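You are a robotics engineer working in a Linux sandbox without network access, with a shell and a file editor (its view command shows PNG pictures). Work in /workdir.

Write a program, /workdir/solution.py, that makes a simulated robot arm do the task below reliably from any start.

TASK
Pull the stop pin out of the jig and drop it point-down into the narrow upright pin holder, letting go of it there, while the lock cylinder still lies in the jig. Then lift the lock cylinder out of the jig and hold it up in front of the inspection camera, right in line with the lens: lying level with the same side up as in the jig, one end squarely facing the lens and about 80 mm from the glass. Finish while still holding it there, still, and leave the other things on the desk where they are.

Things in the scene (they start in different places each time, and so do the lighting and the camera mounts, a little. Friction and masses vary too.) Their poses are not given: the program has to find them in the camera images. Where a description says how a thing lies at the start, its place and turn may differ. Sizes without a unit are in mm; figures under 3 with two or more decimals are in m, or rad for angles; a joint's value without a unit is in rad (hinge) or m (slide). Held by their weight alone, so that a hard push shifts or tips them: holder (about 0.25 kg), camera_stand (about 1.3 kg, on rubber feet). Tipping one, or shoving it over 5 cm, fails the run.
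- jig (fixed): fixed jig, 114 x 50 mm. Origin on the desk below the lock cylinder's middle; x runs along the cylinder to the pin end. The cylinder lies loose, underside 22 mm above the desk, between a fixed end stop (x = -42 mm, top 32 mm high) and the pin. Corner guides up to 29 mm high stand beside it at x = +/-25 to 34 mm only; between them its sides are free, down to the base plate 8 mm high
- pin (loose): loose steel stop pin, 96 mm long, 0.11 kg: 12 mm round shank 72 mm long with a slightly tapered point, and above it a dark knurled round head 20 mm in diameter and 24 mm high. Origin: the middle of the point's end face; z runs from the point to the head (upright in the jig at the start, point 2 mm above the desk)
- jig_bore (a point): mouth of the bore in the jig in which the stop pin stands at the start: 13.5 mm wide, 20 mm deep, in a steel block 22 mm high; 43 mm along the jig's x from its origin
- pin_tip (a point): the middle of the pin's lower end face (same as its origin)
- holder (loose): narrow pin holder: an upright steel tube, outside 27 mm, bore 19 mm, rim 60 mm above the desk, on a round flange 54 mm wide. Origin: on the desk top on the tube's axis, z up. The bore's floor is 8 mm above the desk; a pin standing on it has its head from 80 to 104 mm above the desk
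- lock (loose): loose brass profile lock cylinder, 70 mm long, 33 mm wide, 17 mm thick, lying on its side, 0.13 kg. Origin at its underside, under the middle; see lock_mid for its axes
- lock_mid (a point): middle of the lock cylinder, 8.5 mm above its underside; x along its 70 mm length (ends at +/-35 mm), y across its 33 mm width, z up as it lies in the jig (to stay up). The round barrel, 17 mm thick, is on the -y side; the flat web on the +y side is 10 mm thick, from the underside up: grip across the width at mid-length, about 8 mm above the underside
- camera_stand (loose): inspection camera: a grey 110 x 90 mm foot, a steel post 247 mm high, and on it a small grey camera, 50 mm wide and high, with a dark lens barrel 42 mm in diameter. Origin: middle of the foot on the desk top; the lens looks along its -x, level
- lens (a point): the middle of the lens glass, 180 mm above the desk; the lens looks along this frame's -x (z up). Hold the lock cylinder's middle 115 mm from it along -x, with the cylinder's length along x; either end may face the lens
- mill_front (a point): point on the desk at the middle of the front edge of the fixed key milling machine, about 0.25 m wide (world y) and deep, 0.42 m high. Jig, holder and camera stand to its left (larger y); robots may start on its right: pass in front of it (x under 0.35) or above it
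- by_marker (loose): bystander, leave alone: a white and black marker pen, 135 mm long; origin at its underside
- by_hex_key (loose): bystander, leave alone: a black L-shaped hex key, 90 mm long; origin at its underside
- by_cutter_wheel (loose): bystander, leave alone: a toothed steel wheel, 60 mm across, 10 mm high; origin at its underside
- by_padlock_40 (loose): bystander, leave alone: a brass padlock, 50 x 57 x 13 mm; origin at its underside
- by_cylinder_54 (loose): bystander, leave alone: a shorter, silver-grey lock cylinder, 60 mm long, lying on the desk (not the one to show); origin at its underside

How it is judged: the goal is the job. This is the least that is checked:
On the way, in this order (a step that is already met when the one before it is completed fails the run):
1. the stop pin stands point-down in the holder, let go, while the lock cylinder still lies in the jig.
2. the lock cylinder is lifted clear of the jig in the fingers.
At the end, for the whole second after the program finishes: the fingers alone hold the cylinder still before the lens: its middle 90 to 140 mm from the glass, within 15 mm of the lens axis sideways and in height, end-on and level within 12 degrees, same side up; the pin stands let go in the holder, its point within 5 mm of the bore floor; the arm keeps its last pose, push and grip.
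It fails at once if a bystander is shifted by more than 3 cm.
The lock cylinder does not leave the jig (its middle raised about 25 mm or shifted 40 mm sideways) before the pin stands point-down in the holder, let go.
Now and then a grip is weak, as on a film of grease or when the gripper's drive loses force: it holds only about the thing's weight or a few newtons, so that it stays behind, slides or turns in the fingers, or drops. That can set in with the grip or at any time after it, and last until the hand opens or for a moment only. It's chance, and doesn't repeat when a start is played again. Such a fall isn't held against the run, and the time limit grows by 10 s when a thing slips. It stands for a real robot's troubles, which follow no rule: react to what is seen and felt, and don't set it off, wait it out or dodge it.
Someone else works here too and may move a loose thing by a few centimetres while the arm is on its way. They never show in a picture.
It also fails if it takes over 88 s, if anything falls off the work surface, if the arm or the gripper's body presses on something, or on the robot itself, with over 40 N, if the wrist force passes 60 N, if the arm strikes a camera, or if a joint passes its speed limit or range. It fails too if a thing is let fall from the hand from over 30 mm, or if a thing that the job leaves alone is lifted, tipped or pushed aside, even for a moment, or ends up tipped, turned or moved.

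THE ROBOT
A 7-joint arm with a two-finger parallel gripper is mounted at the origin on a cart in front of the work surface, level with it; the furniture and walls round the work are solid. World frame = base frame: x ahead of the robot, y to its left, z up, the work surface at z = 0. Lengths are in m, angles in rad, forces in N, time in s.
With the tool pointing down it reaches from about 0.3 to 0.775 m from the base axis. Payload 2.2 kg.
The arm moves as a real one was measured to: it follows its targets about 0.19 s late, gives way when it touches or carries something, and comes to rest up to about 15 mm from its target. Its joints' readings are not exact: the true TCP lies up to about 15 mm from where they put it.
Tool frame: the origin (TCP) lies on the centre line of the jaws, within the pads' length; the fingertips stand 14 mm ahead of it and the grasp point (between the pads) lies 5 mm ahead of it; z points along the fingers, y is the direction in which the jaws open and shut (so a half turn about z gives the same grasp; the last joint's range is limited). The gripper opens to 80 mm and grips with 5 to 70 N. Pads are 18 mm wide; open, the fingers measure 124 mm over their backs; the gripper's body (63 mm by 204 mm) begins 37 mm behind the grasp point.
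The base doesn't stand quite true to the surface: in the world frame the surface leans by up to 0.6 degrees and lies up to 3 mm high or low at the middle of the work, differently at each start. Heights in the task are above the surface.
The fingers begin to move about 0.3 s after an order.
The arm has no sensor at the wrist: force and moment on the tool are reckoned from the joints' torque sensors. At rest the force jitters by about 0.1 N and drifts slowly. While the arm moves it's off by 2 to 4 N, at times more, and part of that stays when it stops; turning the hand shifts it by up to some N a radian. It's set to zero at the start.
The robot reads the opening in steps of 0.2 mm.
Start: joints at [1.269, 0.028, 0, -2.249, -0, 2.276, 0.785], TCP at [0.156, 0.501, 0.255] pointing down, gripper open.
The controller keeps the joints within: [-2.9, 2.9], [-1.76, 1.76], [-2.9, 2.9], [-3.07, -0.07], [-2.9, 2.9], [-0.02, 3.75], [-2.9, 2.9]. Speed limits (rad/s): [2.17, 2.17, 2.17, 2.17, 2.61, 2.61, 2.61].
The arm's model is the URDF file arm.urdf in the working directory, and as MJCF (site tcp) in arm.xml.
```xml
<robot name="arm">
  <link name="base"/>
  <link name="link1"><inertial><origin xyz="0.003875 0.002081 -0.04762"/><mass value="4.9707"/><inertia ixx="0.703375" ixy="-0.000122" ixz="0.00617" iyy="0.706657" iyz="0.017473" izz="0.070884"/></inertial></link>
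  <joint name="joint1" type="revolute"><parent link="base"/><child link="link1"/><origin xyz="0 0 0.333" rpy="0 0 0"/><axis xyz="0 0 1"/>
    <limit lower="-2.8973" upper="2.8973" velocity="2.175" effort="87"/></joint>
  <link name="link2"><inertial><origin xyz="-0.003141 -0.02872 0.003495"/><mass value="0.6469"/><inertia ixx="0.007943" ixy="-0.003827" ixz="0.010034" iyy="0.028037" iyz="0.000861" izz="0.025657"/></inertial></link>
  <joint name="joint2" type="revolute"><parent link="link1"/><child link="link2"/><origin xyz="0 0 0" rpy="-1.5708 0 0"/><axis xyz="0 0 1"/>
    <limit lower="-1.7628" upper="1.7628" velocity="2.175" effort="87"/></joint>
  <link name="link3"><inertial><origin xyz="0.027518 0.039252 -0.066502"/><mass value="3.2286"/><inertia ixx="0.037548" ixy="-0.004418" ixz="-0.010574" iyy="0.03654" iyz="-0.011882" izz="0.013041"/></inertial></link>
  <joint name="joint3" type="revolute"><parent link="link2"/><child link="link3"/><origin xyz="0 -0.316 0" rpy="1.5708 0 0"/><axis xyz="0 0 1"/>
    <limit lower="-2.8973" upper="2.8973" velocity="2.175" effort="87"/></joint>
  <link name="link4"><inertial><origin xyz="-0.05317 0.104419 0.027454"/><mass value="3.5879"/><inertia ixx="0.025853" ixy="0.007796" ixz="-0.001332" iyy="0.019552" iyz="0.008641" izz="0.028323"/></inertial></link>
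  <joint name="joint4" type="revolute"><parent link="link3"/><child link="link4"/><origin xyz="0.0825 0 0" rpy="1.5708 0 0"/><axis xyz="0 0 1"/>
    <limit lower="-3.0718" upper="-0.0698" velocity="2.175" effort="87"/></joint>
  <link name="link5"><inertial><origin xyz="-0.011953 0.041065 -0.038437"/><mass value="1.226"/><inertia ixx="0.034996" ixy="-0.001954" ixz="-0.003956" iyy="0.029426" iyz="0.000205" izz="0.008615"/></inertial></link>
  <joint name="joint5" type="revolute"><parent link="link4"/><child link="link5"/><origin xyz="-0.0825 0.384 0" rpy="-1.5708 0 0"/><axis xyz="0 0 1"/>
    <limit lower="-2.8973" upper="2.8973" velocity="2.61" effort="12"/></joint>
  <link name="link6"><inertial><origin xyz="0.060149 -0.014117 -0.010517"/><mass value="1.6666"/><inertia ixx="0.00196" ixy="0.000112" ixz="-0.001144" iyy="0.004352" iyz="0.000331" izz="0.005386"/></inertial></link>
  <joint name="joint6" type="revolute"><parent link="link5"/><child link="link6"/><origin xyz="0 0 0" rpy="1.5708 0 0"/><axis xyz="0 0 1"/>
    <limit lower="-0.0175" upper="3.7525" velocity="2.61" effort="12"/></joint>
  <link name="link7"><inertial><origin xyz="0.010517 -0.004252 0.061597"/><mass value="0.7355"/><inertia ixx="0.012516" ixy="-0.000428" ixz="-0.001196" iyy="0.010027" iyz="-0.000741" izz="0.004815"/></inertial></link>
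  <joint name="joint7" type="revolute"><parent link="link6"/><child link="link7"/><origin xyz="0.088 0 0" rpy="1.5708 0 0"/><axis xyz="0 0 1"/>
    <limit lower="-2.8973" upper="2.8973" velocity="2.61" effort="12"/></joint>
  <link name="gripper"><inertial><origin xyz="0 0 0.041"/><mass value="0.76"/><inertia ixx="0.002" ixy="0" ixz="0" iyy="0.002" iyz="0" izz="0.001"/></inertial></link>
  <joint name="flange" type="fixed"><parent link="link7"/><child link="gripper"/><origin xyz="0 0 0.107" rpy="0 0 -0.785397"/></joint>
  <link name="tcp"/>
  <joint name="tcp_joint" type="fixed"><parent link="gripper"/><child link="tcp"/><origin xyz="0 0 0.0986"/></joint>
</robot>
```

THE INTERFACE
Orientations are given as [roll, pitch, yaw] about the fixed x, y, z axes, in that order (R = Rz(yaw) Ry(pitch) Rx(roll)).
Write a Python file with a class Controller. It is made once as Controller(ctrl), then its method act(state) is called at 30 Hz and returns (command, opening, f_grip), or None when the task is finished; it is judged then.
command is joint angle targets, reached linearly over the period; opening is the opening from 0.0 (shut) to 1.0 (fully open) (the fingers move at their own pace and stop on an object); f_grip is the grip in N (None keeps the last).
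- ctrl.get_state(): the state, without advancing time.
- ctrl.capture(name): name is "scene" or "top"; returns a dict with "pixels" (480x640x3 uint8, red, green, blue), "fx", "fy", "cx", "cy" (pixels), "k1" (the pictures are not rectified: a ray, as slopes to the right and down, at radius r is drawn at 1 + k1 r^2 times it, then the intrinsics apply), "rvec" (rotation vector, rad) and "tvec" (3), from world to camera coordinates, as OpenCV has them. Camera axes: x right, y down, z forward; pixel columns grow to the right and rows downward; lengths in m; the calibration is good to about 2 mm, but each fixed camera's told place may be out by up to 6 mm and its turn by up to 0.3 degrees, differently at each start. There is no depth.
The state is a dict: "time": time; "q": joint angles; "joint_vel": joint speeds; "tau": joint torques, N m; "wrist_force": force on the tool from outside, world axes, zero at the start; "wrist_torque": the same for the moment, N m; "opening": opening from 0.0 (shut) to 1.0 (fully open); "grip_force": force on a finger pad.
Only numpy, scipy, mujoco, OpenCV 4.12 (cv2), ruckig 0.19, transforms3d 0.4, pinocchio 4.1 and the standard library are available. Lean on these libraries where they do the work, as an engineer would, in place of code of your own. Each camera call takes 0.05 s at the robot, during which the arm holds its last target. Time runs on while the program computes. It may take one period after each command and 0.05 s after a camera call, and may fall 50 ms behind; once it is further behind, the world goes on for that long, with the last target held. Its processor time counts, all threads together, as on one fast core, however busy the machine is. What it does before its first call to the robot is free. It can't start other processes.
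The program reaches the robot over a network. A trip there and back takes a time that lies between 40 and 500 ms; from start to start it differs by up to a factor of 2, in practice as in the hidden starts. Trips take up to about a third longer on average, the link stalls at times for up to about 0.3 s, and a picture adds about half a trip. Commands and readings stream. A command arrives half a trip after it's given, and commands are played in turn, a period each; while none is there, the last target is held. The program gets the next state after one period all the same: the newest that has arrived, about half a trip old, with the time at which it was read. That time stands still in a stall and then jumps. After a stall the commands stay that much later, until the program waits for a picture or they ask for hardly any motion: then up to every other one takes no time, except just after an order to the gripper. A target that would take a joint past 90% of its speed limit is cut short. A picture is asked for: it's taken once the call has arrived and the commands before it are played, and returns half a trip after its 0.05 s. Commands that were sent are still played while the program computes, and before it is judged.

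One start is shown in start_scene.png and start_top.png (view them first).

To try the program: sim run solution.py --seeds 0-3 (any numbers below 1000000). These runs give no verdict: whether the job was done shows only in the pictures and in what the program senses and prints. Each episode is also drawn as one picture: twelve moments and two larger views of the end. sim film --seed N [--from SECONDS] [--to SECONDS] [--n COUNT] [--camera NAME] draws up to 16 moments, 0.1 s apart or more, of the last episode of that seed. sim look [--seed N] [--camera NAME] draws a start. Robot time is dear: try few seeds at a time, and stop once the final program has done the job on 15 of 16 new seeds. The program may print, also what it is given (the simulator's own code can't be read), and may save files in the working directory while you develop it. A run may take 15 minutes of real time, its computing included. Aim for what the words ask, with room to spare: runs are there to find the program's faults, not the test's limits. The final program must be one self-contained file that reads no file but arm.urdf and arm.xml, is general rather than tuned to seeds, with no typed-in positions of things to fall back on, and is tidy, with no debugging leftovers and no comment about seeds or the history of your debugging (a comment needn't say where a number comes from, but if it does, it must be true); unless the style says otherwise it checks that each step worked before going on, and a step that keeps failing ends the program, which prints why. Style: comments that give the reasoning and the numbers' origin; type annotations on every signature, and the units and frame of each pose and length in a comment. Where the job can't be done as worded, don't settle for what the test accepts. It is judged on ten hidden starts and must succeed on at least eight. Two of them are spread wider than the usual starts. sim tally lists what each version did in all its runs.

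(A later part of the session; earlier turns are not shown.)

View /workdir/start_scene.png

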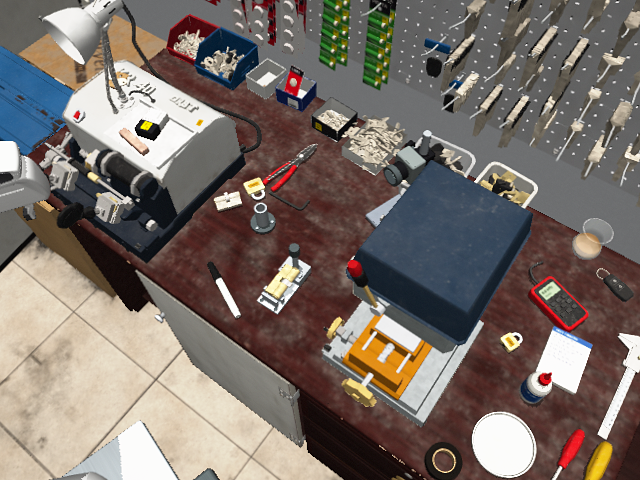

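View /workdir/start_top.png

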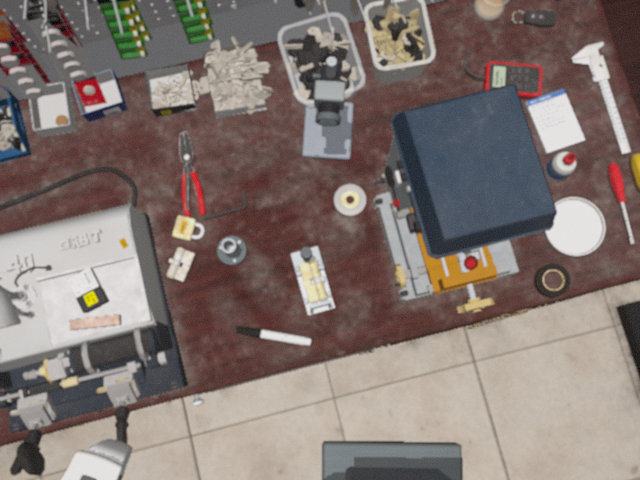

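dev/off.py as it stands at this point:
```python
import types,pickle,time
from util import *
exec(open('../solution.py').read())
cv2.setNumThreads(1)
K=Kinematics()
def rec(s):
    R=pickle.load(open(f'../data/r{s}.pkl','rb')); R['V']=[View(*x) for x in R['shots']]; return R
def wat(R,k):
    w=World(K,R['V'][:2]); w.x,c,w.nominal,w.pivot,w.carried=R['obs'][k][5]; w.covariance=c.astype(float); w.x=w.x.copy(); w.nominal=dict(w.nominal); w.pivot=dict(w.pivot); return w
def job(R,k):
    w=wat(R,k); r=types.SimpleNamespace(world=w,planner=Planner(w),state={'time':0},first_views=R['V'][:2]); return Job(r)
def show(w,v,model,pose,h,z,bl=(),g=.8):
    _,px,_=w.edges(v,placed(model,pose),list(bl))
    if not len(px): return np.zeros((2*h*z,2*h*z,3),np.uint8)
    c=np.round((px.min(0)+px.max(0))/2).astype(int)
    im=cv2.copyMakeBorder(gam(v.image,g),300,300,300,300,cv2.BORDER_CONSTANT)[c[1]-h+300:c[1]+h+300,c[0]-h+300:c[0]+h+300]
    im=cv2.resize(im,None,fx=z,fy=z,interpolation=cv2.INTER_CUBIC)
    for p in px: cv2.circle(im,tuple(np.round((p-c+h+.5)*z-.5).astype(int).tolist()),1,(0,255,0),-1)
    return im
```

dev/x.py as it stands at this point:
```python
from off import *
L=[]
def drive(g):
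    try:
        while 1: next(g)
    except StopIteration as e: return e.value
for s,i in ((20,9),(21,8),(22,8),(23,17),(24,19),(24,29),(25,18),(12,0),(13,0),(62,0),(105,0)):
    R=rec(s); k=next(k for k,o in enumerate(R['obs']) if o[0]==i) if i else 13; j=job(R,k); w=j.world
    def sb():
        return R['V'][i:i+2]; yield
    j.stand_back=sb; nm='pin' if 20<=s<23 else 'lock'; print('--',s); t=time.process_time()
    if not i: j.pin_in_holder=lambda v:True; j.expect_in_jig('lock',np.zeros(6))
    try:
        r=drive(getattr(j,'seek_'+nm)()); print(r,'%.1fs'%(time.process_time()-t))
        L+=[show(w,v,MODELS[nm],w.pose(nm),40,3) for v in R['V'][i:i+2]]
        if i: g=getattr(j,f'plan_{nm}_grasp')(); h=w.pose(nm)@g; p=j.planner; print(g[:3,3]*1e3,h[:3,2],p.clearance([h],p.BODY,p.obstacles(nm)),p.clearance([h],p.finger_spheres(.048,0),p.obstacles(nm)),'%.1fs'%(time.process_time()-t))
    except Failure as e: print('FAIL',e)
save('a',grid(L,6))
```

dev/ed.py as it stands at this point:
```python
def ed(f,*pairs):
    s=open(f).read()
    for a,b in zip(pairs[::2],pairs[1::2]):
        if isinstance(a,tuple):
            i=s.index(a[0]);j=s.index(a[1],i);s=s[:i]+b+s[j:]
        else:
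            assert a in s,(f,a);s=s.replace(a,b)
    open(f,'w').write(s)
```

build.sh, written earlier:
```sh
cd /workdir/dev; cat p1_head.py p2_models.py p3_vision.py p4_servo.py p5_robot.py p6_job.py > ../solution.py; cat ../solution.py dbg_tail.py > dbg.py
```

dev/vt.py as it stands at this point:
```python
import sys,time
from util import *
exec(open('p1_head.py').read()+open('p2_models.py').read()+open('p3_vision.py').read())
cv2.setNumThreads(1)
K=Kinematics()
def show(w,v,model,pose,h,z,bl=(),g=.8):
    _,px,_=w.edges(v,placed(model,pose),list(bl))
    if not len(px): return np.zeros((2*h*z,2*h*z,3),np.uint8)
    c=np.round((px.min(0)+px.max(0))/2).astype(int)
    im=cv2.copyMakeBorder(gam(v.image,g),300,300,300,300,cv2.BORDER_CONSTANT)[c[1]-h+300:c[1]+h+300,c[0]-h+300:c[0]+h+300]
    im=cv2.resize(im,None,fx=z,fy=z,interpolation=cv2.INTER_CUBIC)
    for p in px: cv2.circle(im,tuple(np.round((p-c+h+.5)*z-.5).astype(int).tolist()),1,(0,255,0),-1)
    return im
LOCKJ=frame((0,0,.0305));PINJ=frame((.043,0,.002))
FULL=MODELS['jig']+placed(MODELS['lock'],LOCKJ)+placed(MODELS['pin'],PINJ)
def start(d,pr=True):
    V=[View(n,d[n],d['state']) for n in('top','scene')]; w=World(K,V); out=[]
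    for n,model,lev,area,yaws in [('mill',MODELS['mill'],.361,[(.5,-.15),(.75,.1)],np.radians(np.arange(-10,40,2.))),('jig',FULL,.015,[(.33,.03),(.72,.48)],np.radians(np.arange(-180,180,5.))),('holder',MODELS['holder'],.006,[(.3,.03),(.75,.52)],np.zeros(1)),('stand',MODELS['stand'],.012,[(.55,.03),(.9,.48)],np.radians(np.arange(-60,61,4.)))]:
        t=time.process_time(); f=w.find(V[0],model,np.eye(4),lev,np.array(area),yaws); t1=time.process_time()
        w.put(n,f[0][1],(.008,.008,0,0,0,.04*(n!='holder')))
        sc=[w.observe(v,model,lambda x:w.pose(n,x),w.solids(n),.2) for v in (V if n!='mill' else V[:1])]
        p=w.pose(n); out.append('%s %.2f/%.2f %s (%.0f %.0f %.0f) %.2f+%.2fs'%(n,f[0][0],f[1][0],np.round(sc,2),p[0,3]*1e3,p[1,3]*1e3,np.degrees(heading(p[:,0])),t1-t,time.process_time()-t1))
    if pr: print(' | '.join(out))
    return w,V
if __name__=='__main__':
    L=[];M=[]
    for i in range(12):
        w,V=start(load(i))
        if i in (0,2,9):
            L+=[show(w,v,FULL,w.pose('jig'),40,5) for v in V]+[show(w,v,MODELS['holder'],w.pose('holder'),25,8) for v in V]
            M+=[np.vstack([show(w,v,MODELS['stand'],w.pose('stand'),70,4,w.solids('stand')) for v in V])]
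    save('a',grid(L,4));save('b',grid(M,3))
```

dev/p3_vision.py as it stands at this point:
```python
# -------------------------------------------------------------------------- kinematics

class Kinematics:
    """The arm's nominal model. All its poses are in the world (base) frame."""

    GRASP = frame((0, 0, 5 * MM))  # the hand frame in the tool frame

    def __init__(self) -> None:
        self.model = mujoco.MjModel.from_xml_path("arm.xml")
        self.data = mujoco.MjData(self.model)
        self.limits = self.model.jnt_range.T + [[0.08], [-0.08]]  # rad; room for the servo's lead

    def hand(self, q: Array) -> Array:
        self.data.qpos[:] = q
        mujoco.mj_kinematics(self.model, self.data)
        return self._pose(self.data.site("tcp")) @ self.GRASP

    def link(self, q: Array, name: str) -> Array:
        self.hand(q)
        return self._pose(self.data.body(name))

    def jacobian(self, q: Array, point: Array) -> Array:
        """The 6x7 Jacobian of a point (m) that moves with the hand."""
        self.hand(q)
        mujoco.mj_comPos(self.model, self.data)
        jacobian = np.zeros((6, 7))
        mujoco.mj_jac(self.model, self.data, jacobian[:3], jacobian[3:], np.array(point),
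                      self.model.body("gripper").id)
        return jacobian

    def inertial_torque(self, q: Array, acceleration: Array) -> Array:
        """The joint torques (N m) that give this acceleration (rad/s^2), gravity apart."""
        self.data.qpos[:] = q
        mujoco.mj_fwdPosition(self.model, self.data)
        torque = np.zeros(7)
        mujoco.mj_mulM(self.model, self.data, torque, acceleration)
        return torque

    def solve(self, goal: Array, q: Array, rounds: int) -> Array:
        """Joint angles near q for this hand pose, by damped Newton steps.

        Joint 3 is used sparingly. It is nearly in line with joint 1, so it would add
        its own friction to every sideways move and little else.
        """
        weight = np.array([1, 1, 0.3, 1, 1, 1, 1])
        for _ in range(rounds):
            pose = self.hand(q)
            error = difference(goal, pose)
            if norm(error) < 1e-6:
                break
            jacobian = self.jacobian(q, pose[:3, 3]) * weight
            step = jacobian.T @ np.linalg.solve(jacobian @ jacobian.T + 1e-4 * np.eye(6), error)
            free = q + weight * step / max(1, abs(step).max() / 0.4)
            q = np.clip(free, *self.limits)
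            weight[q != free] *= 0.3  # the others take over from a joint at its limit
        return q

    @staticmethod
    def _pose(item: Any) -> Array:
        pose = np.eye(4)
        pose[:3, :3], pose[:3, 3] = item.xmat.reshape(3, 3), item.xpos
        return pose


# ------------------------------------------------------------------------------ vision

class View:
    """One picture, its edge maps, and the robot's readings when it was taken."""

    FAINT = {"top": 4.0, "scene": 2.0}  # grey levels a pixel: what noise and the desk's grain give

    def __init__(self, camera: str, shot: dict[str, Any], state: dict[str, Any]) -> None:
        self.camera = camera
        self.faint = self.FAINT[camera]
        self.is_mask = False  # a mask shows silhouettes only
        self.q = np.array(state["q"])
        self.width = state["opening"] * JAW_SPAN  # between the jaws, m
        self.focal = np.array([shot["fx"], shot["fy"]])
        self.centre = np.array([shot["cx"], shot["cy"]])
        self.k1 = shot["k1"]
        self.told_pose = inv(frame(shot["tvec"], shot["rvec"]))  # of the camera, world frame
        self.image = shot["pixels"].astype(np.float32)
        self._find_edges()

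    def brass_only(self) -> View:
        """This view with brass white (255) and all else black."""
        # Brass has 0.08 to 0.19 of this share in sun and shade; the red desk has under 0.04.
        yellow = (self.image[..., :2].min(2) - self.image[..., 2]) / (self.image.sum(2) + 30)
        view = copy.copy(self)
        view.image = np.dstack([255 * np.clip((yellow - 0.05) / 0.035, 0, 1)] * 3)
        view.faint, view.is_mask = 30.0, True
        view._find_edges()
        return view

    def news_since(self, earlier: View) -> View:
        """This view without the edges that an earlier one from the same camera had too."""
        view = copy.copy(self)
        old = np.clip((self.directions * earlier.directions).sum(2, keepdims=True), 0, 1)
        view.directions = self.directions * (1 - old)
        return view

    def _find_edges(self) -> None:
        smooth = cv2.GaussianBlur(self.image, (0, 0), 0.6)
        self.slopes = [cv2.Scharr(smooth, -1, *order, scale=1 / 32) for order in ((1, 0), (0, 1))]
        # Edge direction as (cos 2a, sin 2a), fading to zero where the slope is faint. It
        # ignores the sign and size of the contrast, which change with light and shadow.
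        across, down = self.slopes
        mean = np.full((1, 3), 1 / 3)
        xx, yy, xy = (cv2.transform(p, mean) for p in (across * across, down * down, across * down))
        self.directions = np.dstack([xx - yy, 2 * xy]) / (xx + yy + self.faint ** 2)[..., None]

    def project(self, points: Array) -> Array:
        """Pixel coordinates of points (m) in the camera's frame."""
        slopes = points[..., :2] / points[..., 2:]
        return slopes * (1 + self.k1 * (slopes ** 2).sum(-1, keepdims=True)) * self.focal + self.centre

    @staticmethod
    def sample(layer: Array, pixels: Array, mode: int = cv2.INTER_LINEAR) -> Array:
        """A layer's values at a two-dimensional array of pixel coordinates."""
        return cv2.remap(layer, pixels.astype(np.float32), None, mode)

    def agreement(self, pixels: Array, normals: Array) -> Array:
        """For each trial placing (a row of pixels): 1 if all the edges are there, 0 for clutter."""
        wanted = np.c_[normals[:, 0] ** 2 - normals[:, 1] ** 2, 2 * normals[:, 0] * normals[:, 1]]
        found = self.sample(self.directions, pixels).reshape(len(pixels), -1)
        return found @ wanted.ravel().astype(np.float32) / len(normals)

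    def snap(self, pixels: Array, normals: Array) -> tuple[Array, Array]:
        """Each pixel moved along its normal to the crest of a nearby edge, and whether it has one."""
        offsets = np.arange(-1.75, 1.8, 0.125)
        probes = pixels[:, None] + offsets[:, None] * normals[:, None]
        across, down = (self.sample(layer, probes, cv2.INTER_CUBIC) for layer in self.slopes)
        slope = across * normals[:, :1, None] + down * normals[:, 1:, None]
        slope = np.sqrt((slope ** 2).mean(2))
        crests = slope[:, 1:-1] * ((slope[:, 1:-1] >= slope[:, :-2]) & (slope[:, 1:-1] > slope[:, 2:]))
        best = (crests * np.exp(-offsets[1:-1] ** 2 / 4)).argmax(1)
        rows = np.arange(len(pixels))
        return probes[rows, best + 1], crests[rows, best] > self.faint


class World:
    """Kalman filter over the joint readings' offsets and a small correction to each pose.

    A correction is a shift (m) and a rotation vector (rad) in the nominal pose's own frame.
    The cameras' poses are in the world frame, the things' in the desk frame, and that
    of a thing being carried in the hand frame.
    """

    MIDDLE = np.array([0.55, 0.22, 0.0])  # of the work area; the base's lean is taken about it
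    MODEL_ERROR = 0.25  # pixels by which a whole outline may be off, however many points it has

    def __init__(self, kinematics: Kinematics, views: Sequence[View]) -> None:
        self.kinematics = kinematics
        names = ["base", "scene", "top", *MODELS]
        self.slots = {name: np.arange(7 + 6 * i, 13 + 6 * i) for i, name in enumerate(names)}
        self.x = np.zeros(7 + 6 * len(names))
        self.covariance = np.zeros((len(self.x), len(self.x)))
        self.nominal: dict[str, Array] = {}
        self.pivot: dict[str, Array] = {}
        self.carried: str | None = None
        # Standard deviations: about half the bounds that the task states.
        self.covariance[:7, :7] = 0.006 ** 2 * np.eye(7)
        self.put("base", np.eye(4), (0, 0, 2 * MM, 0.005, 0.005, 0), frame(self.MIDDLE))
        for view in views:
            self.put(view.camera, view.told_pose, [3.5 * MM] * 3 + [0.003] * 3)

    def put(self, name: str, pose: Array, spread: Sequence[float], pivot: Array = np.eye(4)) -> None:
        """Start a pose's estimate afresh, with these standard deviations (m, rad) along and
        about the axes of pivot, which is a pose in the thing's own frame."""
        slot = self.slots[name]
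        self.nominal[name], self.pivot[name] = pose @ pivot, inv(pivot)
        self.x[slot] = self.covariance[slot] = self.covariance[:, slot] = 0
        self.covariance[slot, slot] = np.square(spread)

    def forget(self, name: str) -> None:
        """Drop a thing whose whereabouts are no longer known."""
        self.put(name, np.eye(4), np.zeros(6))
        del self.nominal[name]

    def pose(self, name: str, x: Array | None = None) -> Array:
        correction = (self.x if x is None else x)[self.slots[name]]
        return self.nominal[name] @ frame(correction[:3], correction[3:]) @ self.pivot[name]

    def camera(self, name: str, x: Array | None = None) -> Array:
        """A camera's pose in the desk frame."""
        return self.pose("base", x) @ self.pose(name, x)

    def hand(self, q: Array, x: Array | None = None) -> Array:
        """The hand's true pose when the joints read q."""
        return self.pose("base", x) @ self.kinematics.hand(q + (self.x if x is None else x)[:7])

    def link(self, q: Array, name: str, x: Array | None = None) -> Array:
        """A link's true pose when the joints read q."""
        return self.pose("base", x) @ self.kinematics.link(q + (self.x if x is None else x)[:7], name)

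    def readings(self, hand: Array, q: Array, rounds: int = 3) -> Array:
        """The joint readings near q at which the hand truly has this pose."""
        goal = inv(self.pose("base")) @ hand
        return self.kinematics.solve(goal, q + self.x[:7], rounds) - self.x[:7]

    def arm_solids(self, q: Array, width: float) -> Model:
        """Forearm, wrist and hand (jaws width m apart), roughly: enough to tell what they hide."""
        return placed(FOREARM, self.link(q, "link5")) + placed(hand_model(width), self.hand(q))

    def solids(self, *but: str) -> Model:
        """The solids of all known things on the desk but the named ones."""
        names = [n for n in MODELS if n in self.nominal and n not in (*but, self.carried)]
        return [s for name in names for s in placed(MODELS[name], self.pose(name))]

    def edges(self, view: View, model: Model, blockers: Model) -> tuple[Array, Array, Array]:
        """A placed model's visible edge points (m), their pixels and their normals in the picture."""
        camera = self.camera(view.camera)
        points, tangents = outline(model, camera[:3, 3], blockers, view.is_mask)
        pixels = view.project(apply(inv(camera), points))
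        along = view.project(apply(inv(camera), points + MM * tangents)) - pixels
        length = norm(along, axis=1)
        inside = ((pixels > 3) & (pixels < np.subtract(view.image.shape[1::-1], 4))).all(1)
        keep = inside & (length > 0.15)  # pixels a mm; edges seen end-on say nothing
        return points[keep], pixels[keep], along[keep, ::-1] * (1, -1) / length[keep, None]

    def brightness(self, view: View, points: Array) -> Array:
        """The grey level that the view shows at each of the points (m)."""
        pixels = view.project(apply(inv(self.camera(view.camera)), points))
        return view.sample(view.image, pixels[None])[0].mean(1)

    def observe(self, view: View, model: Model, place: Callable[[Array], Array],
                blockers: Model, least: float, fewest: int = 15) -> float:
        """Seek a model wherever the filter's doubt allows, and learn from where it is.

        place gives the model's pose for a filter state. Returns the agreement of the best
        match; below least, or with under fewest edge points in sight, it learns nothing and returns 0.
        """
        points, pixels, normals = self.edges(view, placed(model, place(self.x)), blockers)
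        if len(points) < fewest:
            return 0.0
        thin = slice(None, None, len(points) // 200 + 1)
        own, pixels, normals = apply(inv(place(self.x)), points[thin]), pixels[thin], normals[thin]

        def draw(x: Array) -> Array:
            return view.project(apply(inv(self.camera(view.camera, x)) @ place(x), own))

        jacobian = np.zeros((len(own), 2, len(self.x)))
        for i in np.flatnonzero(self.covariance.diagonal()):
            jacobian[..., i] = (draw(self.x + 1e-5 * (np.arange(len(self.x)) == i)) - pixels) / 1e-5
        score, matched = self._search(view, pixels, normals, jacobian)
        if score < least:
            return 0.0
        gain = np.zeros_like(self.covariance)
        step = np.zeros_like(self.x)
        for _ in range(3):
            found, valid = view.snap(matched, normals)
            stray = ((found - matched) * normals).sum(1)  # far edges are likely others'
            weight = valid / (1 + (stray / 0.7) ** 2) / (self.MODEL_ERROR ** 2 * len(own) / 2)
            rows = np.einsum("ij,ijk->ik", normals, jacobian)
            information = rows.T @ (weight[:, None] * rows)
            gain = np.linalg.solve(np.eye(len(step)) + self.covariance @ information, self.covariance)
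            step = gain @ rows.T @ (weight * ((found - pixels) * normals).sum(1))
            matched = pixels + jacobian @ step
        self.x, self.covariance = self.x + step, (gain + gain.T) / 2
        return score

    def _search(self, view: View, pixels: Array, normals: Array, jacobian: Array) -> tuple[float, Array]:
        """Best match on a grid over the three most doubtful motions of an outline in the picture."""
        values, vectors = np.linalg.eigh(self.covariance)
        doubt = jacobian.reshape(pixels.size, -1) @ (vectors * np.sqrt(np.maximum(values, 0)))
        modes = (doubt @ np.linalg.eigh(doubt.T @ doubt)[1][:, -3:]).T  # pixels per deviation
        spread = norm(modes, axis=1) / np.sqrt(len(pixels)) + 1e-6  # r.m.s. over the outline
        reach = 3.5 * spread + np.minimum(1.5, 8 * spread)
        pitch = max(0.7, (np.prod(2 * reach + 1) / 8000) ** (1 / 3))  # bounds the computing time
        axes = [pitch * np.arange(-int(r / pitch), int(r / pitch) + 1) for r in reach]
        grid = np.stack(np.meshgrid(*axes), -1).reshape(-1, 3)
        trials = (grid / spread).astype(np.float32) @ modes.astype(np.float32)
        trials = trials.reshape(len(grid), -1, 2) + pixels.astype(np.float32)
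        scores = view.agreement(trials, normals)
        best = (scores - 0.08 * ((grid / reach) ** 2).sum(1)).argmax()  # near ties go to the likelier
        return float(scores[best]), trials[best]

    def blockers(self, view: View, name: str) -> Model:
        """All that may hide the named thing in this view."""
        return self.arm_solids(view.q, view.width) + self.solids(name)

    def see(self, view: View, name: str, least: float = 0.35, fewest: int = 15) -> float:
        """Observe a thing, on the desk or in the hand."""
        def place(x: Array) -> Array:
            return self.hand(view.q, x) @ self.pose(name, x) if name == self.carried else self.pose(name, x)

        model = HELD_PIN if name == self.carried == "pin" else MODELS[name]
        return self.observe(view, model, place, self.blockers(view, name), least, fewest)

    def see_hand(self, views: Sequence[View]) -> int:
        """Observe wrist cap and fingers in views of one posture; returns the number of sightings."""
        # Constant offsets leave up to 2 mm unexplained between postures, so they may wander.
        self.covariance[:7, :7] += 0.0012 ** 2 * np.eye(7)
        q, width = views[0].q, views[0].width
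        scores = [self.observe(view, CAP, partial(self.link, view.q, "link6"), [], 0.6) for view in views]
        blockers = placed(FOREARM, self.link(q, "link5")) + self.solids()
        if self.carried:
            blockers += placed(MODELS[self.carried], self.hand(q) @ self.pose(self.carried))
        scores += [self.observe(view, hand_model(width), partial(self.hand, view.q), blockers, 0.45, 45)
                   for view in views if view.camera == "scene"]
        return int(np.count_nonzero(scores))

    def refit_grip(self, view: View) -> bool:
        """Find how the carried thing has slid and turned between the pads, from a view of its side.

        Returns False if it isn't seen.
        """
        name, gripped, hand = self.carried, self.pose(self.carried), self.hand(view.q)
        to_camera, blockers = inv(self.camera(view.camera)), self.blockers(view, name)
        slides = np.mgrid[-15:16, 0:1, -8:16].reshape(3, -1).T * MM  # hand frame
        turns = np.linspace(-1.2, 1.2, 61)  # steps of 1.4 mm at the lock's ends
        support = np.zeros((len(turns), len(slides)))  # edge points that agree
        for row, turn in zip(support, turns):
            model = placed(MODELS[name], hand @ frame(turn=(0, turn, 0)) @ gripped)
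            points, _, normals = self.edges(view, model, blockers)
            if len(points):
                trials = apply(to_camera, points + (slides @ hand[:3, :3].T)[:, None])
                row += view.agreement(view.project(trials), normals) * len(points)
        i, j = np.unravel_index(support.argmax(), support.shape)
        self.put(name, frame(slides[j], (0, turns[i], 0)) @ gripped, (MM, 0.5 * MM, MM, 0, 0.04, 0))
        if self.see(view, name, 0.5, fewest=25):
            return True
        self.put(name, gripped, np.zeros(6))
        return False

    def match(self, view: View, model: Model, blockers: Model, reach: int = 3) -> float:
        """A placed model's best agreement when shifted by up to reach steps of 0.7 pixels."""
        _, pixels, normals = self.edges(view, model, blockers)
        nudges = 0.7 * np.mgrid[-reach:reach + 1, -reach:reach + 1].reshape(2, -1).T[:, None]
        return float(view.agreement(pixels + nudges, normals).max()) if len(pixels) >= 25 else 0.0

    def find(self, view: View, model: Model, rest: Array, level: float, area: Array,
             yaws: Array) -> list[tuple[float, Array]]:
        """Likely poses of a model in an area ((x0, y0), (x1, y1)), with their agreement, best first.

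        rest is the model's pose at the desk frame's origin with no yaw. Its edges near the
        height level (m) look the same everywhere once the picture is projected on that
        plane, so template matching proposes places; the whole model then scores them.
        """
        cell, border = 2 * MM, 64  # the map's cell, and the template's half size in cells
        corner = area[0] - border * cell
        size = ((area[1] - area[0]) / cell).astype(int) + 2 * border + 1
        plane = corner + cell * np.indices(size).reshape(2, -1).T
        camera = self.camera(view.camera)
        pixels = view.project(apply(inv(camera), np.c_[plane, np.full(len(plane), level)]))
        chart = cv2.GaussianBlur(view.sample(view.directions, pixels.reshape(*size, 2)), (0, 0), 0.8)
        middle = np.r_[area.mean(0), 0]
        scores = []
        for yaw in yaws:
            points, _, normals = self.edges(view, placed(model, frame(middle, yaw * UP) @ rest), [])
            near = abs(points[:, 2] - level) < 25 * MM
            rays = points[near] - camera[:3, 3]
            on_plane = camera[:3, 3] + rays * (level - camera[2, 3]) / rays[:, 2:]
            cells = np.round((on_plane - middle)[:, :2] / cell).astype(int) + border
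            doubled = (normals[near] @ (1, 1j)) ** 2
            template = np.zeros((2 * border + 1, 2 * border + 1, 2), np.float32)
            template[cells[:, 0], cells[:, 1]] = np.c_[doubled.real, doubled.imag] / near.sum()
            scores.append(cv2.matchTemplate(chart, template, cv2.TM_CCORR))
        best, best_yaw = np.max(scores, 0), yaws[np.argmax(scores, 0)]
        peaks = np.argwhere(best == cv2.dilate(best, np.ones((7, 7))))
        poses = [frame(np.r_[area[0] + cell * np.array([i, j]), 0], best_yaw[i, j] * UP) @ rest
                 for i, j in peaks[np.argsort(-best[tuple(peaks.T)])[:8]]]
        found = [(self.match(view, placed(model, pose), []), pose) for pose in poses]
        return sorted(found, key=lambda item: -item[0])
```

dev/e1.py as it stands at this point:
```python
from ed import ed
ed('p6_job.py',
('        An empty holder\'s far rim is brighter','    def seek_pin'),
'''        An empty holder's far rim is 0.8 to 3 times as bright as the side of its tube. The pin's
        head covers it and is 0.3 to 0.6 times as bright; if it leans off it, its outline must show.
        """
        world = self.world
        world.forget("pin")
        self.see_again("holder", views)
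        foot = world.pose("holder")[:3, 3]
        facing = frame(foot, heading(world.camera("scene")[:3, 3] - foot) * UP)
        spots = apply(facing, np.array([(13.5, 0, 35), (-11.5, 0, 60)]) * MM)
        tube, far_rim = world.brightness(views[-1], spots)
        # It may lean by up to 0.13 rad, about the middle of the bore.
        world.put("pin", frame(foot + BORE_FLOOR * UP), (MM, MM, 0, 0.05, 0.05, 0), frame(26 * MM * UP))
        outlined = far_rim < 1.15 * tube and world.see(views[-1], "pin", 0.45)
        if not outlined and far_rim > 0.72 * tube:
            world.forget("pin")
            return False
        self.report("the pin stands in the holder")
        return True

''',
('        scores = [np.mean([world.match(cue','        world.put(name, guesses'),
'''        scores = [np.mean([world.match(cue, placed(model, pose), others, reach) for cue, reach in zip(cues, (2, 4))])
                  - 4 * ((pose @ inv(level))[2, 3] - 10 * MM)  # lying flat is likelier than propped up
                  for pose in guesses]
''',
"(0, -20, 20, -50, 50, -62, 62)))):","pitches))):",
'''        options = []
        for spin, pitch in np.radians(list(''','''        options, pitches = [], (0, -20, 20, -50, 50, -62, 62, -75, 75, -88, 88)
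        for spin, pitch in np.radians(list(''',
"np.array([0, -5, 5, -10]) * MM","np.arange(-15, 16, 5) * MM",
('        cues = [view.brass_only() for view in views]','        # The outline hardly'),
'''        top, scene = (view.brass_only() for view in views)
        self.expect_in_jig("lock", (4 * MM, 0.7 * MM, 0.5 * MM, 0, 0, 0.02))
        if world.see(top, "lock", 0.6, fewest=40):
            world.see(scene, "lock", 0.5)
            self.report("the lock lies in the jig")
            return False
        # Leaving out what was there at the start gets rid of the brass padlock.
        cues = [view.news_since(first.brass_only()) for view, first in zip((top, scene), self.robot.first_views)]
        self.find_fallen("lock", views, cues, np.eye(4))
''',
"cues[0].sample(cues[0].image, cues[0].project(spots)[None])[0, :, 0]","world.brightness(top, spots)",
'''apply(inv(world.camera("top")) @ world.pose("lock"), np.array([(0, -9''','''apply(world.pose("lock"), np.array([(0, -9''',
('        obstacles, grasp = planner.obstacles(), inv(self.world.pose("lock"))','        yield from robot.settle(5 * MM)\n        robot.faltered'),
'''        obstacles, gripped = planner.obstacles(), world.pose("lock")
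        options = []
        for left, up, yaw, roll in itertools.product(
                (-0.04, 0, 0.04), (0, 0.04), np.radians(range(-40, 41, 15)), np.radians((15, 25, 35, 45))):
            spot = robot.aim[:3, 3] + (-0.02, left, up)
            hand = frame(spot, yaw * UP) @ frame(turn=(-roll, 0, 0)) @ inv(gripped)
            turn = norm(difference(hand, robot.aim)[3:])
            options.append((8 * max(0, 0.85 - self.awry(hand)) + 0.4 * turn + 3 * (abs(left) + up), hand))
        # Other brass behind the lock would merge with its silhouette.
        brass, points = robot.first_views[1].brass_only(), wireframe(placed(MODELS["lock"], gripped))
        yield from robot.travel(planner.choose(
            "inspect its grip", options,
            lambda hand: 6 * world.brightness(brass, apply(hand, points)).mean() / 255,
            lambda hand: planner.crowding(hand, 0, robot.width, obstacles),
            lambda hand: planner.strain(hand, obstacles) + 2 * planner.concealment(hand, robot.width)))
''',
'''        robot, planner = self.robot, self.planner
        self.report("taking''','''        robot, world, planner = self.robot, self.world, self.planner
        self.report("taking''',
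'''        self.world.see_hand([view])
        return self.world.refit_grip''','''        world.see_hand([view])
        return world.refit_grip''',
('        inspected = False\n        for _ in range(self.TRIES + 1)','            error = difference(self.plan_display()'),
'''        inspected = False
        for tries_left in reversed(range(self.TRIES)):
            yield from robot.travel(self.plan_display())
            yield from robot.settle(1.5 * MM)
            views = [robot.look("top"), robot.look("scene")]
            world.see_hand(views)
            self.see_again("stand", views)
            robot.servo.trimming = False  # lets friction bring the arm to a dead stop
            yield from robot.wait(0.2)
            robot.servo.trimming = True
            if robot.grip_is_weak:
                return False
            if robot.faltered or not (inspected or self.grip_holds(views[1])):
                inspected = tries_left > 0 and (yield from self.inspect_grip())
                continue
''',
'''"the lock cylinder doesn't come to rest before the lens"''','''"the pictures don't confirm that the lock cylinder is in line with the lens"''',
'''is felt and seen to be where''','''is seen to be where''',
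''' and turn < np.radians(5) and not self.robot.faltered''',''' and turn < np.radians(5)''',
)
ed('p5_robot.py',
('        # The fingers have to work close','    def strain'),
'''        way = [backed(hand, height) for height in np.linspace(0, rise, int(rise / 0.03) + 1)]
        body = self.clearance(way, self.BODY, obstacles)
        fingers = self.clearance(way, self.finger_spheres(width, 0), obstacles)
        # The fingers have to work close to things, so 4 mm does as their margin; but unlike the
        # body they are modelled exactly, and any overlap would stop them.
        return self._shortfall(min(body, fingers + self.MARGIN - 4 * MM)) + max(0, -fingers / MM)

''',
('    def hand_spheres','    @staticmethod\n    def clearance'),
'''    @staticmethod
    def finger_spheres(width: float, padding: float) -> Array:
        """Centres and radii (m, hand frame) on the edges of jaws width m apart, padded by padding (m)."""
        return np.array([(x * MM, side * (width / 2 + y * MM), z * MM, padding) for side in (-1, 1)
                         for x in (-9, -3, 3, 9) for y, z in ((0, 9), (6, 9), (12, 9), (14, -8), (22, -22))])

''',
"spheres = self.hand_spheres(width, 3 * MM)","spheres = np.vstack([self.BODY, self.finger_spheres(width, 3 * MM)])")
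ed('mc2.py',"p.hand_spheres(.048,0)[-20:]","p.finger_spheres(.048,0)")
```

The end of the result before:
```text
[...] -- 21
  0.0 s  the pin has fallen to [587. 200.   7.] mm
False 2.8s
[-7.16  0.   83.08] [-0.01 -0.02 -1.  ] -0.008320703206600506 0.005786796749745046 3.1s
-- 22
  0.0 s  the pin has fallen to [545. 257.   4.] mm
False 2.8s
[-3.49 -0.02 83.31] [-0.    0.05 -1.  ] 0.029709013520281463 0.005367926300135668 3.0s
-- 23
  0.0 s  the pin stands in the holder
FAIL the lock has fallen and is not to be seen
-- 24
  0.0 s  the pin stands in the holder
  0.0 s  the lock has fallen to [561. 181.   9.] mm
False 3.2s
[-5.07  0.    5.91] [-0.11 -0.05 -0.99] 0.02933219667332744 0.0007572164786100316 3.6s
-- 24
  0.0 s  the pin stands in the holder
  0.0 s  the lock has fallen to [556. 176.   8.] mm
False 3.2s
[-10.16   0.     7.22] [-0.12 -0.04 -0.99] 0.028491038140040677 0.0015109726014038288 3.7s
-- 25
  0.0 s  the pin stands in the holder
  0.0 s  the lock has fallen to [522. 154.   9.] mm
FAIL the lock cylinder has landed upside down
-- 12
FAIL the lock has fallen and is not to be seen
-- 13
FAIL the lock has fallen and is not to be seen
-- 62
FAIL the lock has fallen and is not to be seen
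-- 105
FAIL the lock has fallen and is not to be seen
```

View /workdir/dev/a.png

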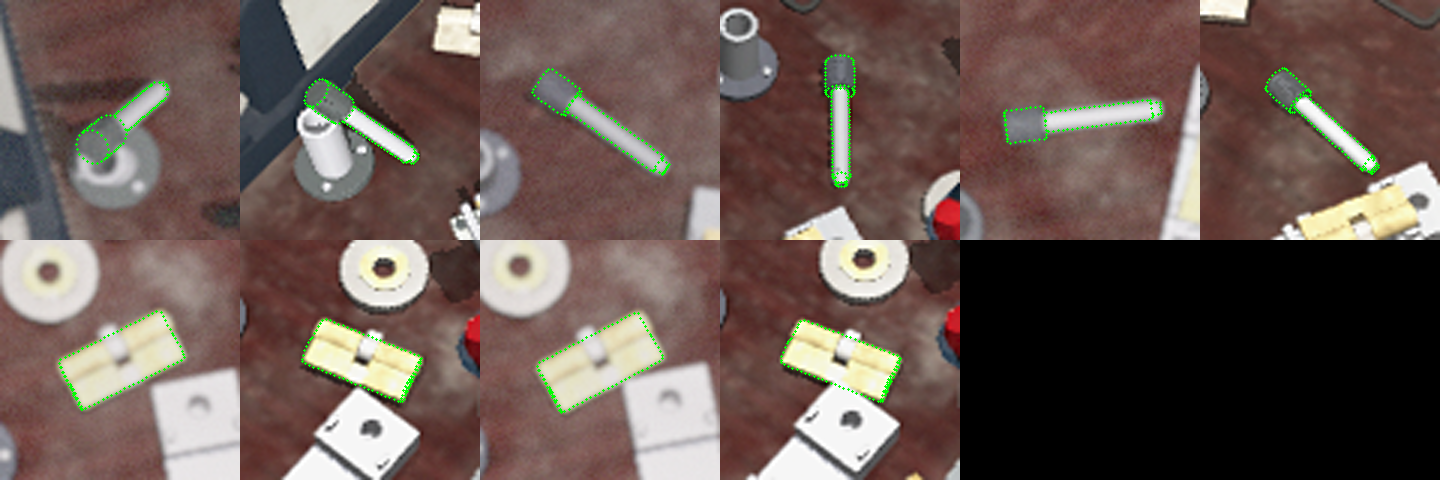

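```bash
cd /workdir/dev && cat > x.py <<'E'
from off import *
L=[]
for s in (0,4,8,9,10,11,12,13,14,15,16,17,18,20,21,22,23,24,25,37,62,78,84,96,105):
    R=rec(s); out=[]
    for mode in (0,1):
        j=job(R,13); w=j.world; w.forget('pin'); j.expect_in_jig("lock", (4 * MM, 0.7 * MM, 0.5 * MM, 0, 0, 0.02)); p0=w.pose('lock')
        V=[v.brass_only() if mode else v for v in R['V'][:2]]
        sc=[w.see(v,'lock',.01) for v in V]; out+=[np.array(sc),(inv(p0)@w.pose('lock'))[:3,3]*1e3]
        if mode and len(L)<24: L+=[show(w,v,MODELS['lock'],w.pose('lock'),30,3,w.blockers(v,'lock')) for v in V]
    print(s,*out)
save('a',grid(L,8))
E
python x.py
```

View /workdir/dev/a.png

```text
0 [0.73 0.57] [ 1.06  0.68 -0.1 ] [0.51 0.69] [0.84 0.06 0.1 ]
4 [0.69 0.56] [ 0.6   0.61 -0.08] [0.42 0.67] [ 0.94  0.14 -0.12]
8 [0.71 0.63] [ 0.26  0.47 -0.01] [0.46 0.71] [ 1.15  0.04 -0.01]
9 [0.54 0.61] [-2.74 -0.15 -0.04] [0.45 0.7 ] [-0.9  -0.16  0.17]
10 [0.58 0.67] [0.13 0.12 0.02] [0.48 0.74] [ 0.65  0.06 -0.01]
11 [0.72 0.6 ] [ 1.83  0.48 -0.14] [0.49 0.72] [0.88 0.01 0.06]
12 [0.63 0.68] [-1.07  0.01 -0.12] [0.43 0.7 ] [ 1.05 -0.14  0.12]
13 [0.63 0.64] [ 0.32  0.05 -0.06] [0.52 0.7 ] [ 0.77 -0.    0.02]
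14 [0.69 0.61] [-0.35  0.01  0.05] [0.6  0.74] [-0.17 -0.03 -0.11]
15 [0.6  0.59] [-2.78 -0.15 -0.03] [0.41 0.62] [0.38 0.15 0.  ]
16 [0.61 0.66] [-1.96 -0.03  0.15] [0.55 0.68] [0.49 0.14 0.05]
17 [0.5 0.6] [ 0.32 -0.11 -0.07] [0.64 0.71] [-0.03 -0.13  0.05]
18 [0.68 0.63] [ 0.71  0.58 -0.09] [0.5  0.67] [ 0.21 -0.03  0.01]
20 [0.53 0.68] [0.03 0.05 0.09] [0.55 0.64] [0.57 0.03 0.03]
21 [0.59 0.67] [ 0.69 -0.07 -0.03] [0.49 0.69] [0.34 0.01 0.03]
22 [0.62 0.72] [ 0.92  0.45 -0.05] [0.39 0.69] [ 0.4   0.15 -0.06]
23 [0.73 0.48] [ 1.21  0.72 -0.15] [0.57 0.7 ] [ 0.39 -0.03  0.08]
24 [0.55 0.59] [ 0.47 -0.06 -0.06] [0.25 0.63] [ 0.32  0.1  -0.12]
25 [0.49 0.58] [ 0.56 -0.06 -0.01] [0.56 0.73] [0.17 0.02 0.06]
37 [0.68 0.64] [ 0.63  0.49 -0.06] [0.46 0.73] [ 0.32  0.01 -0.04]
62 [0.66 0.66] [ 1.18  0.45 -0.07] [0.27 0.7 ] [ 0.78  0.11 -0.13]
78 [0.65 0.67] [ 0.27  0.57 -0.06] [0.1 0.6] [ 0.41  0.17 -0.01]
84 [0.57 0.52] [ 0.   -0.04  0.04] [0.53 0.77] [ 0.94 -0.01 -0.06]
96 [0.5  0.54] [ 0.74 -0.06 -0.09] [0.43 0.73] [ 0.24 -0.02  0.07]
105 [0.58 0.61] [-2.55 -0.11  0.02] [0.48 0.71] [ 0.15 -0.04 -0.08]
```

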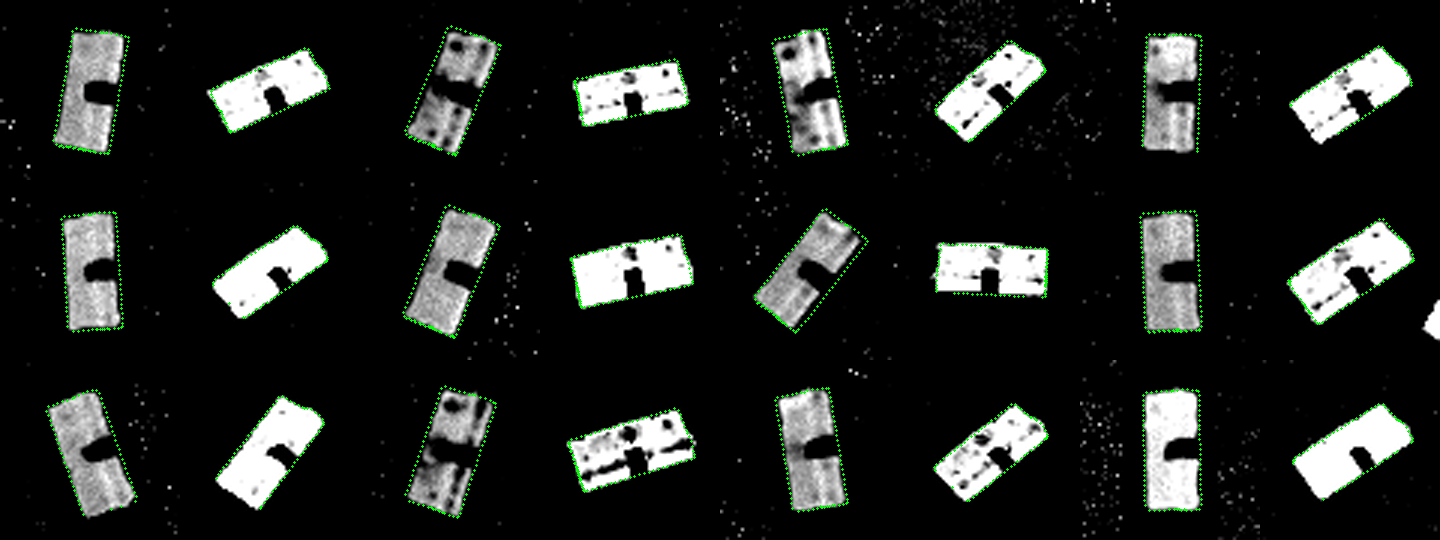

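```bash
cd /workdir/dev && cat > e1.py <<'E'
from ed import ed
ed('p3_vision.py',
('        # Brass has 0.08','        view.faint, view.is_mask'),
'''        yellow = (self.image[..., :2].min(2) - self.image[..., 2]) / (self.image.sum(2) + 30)
        view = copy.copy(self)
        view.image = np.dstack([np.interp(yellow, self.BRASS[self.camera], (0, 255)).astype(np.float32)] * 3)
''',
'''the desk's grain give
''','''the desk's grain give
    # Shares of yellow: the most that the red desk has, and about the least that brass has.
    BRASS = {"top": (0.028, 0.052), "scene": (0.05, 0.085)}
''')
ed('p5_robot.py',"+ max(0, -fingers / MM)","+ 0.5 * max(0, 2 - fingers / MM)",
'''body they are modelled exactly, and any overlap would stop them.''','''body they are modelled exactly, and with under 2 mm of room they may well land on something.''')
ed('p6_job.py','''        if world.see(top, "lock", 0.6, fewest=40):
            world.see(scene, "lock", 0.5)
''','''        if world.see(scene, "lock", 0.48) and world.see(top, "lock", 0.35):
''')
E
python e1.py; sh build.sh; python x.py; for i in 0 1 2 3; do python mc2.py $i 0 > mc$i.txt 2>&1 & done; wait; cat mc0.txt mc1.txt mc2.txt mc3.txt
```

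View /workdir/dev/a.png

```text
0 [0.73 0.57] [ 1.06  0.68 -0.1 ] [0.74 0.72] [0.74 0.13 0.05]
4 [0.69 0.56] [ 0.6   0.61 -0.08] [0.7  0.66] [ 0.48 -0.   -0.  ]
8 [0.71 0.63] [ 0.26  0.47 -0.01] [0.68 0.7 ] [ 0.87  0.05 -0.01]
9 [0.54 0.61] [-2.74 -0.15 -0.04] [0.69 0.74] [-0.66 -0.03 -0.02]
10 [0.58 0.67] [0.13 0.12 0.02] [0.72 0.72] [ 0.83  0.1  -0.1 ]
11 [0.72 0.6 ] [ 1.83  0.48 -0.14] [0.74 0.72] [0.64 0.01 0.07]
12 [0.63 0.68] [-1.07  0.01 -0.12] [0.69 0.69] [0.97 0.07 0.03]
13 [0.63 0.64] [ 0.32  0.05 -0.06] [0.73 0.71] [ 0.49  0.04 -0.04]
14 [0.69 0.61] [-0.35  0.01  0.05] [0.75 0.77] [-0.24  0.01 -0.16]
15 [0.6  0.59] [-2.78 -0.15 -0.03] [0.71 0.63] [0.14 0.1  0.04]
16 [0.61 0.66] [-1.96 -0.03  0.15] [0.73 0.66] [0.44 0.16 0.03]
17 [0.5 0.6] [ 0.32 -0.11 -0.07] [0.74 0.71] [-0.01 -0.1   0.01]
18 [0.68 0.63] [ 0.71  0.58 -0.09] [0.72 0.66] [ 0.11 -0.01 -0.01]
20 [0.53 0.68] [0.03 0.05 0.09] [0.76 0.65] [ 0.23  0.08 -0.03]
21 [0.59 0.67] [ 0.69 -0.07 -0.03] [0.72 0.67] [ 0.15  0.05 -0.03]
22 [0.62 0.72] [ 0.92  0.45 -0.05] [0.7  0.68] [-0.07  0.09  0.04]
23 [0.73 0.48] [ 1.21  0.72 -0.15] [0.71 0.7 ] [0.2  0.04 0.  ]
24 [0.55 0.59] [ 0.47 -0.06 -0.06] [0.64 0.63] [ 0.26  0.06 -0.03]
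25 [0.49 0.58] [ 0.56 -0.06 -0.01] [0.74 0.74] [0.16 0.01 0.08]
37 [0.68 0.64] [ 0.63  0.49 -0.06] [0.72 0.72] [-0.26  0.01 -0.04]
62 [0.66 0.66] [ 1.18  0.45 -0.07] [0.68 0.7 ] [0.64 0.02 0.01]
78 [0.65 0.67] [ 0.27  0.57 -0.06] [0.62 0.61] [1.12 0.14 0.02]
84 [0.57 0.52] [ 0.   -0.04  0.04] [0.75 0.76] [ 0.25  0.03 -0.08]
96 [0.5  0.54] [ 0.74 -0.06 -0.09] [0.71 0.75] [ 0.44  0.03 -0.  ]
105 [0.58 0.61] [-2.55 -0.11  0.02] [0.7  0.69] [-0.1  -0.02 -0.11]
32 [524. 230.   6.] [-17. 108.] [747. 256. -11.] clr [64. 12.  8. 60.] g 0 [-0. 28.  0.] [ 0.4  0.8  0.  -1.7  0.1  2.   1. ] 0.2s
56 [466. 203.  26.] [57. 93.] [750. 186.   9.] clr [69. 22.  9.  8.] g 0 [-7.  0.  0.] [ 0.4  0.5 -0.  -2.3 -0.3  2.8  1. ] 0.1s
60 [488. 294.  26.] [-10.  88.] [719. 246. -15.] clr [59. 11.  8. 37.] g 0 [-0. 40.  0.] [ 0.5  0.9  0.  -1.4  0.   1.6  0.8] 0.4s
76 [457. 135.  16.] [ 42. 243.] [760. 180.  13.] clr [22. 28.  3. 12.] g 0 [-22.   0.   0.] [ 0.4  0.4 -0.1 -2.4 -0.8  2.6  1.6] 0.9s
84 [501. 268.  36.] [ 1. 85.] [739. 174.  -3.] clr [62.  9.  7. 39.] g -15 [  0. -28.   0.] [ 0.2  0.6  0.2 -2.4  0.1  3.5  0.5] 1.1s
96 [460. 307.  31.] [-5. 84.] [718. 232.   5.] clr [50.  3.  7. 68.] g -15 [ -0. -28.  -0.] [ 0.7  0.6 -0.1 -2.5 -0.   3.5  0.9] 1.0s
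100 [523. 152.  -9.] [-71. 209.] [763. 166.   1.] clr [13. 36.  9.  8.] g 0 [-7.  0.  0.] [ 0.3  0.5 -0.  -2.2 -0.2  2.7  1.4] 0.2s
112 [480. 207. -14.] [89. 78.] [761. 172.  13.] clr [51. 28.  3.  9.] g 0 [-22.   0.   0.] [ 0.5  0.6 -0.  -2.1 -0.4  2.4  1.8] 1.3s
29 [448. 219. -14.] [ 42. 129.] [734. 180.  17.] clr [72. 11.  3.  7.] g 0 [-22.   0.   0.] [ 0.6  0.5 -0.  -2.2 -0.4  2.4  1.9] 1.1s
37 [493. 282.   1.] [ 8. 96.] [720. 206.  -7.] clr [50. 11.  5. 92.] g -5 [ -7. -40.  -0.] [ 1.5  1.  -0.9 -2.4 -0.1  3.4  1.9] 0.6s
105 [502. 271.  13.] [-5. 82.] [758. 202.  10.] clr [62. 12.  3. 18.] g 10 [-15.  40.   0.] [ 0.5  1.  -0.  -1.3 -0.   1.5  1.2] 0.7s
34 [445. 237.  11.] [ 59. 116.] [780. 213.  17.] clr [83. 25.  6. 13.] g 0 [-15.   0.   0.] [ 0.6  0.5 -0.  -2.3 -0.5  2.6  1.5] 0.2s
38 [489. 238.  16.] [21. 86.] [698. 221.  13.] clr [26. 10.  5. 46.] g 0 [ -7. -28.   0.] [ 1.1  0.7 -0.6 -2.4 -0.4  3.5  1.5] 0.4s
50 [486. 316.  11.] [ 6. 92.] [765. 270.   1.] clr [70. 10.  5. 98.] g -15 [ -7. -28.   0.] [ 1.3  0.7 -0.5 -2.3  0.5  3.3  1. ] 0.8s
54 [456. 195. -19.] [-35.  90.] [776. 179.   5.] clr [43. 13.  4.  9.] g 0 [-15.  15.  -0.] [ 0.4  0.6 -0.  -2.1 -0.   2.3  1.6] 0.2s
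62 [471. 271.   1.] [-22. 128.] [781. 137.   5.] clr [82. 12.  1. -9.] g 5 [-22.  15.  -0.] [ 0.6  0.7 -0.  -1.8 -0.2  2.1  1.5] 1.8s
78 [500. 292.  11.] [-3. 98.] [780. 201.  13.] clr [63. 10.  3. 10.] g -15 [-15. -40.   0.] [ 1.6  1.  -0.9 -2.4 -0.1  3.5  1.7] 1.0s
102 [497. 248. -19.] [ 5. 98.] [768. 230.   9.] clr [77. 11.  8. 24.] g -5 [ -0. -40.  -0.] [ 1.5  1.  -0.9 -2.4 -0.1  3.3  2.2] 0.7s
114 [535. 254.  31.] [18. 96.] [765. 248.  -3.] clr [53. 11.  7. 78.] g 0 [ -0. -28.  -0.] [ 0.3  0.7  0.2 -2.3  0.1  3.4  0.5] 0.3s
118 [512. 346.  16.] [  5. -82.] [758. 194.   5.] clr [38. 12.  7. 22.] g -15 [  0. -28.   0.] [ 1.   0.7 -0.5 -2.2 -0.5  3.3  1.7] 0.7s
23 [523. 279. -26.] [-89.  66.] [775. 197.  12.] clr [72. 35.  6. 12.] g 0 [-15.   0.  -0.] [ 0.5  0.7 -0.  -1.8 -0.2  2.3  1.9] 0.2s
27 [533. 274.   6.] [-23.  84.] [756. 232.  -3.] clr [47. 12.  5. 57.] g 0 [-7. 28.  0.] [ 0.5  0.9  0.  -1.5  0.1  1.9  1.1] 0.1s
31 [458. 177.  16.] [ 13. 150.] [756. 180.  13.] clr [50. 15.  6.  8.] g 0 [-15.   0.   0.] [ 0.5  0.5 -0.1 -2.3 -0.6  2.7  1.4] 1.2s
75 [468. 181.  -4.] [  7. 101.] [767. 260.   5.] clr [32. 11.  5. 76.] g -15 [ -7. -28.   0.] [ 1.3  0.7 -0.8 -2.6 -0.3  3.4  1.8] 0.8s
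79 [491. 262. -29.] [-85.  94.] [740. 190.  13.] clr [69. 35.  6. 12.] g 0 [-15.   0.   0.] [ 0.5  0.6 -0.  -2.  -0.2  2.4  2. ] 0.2s
```

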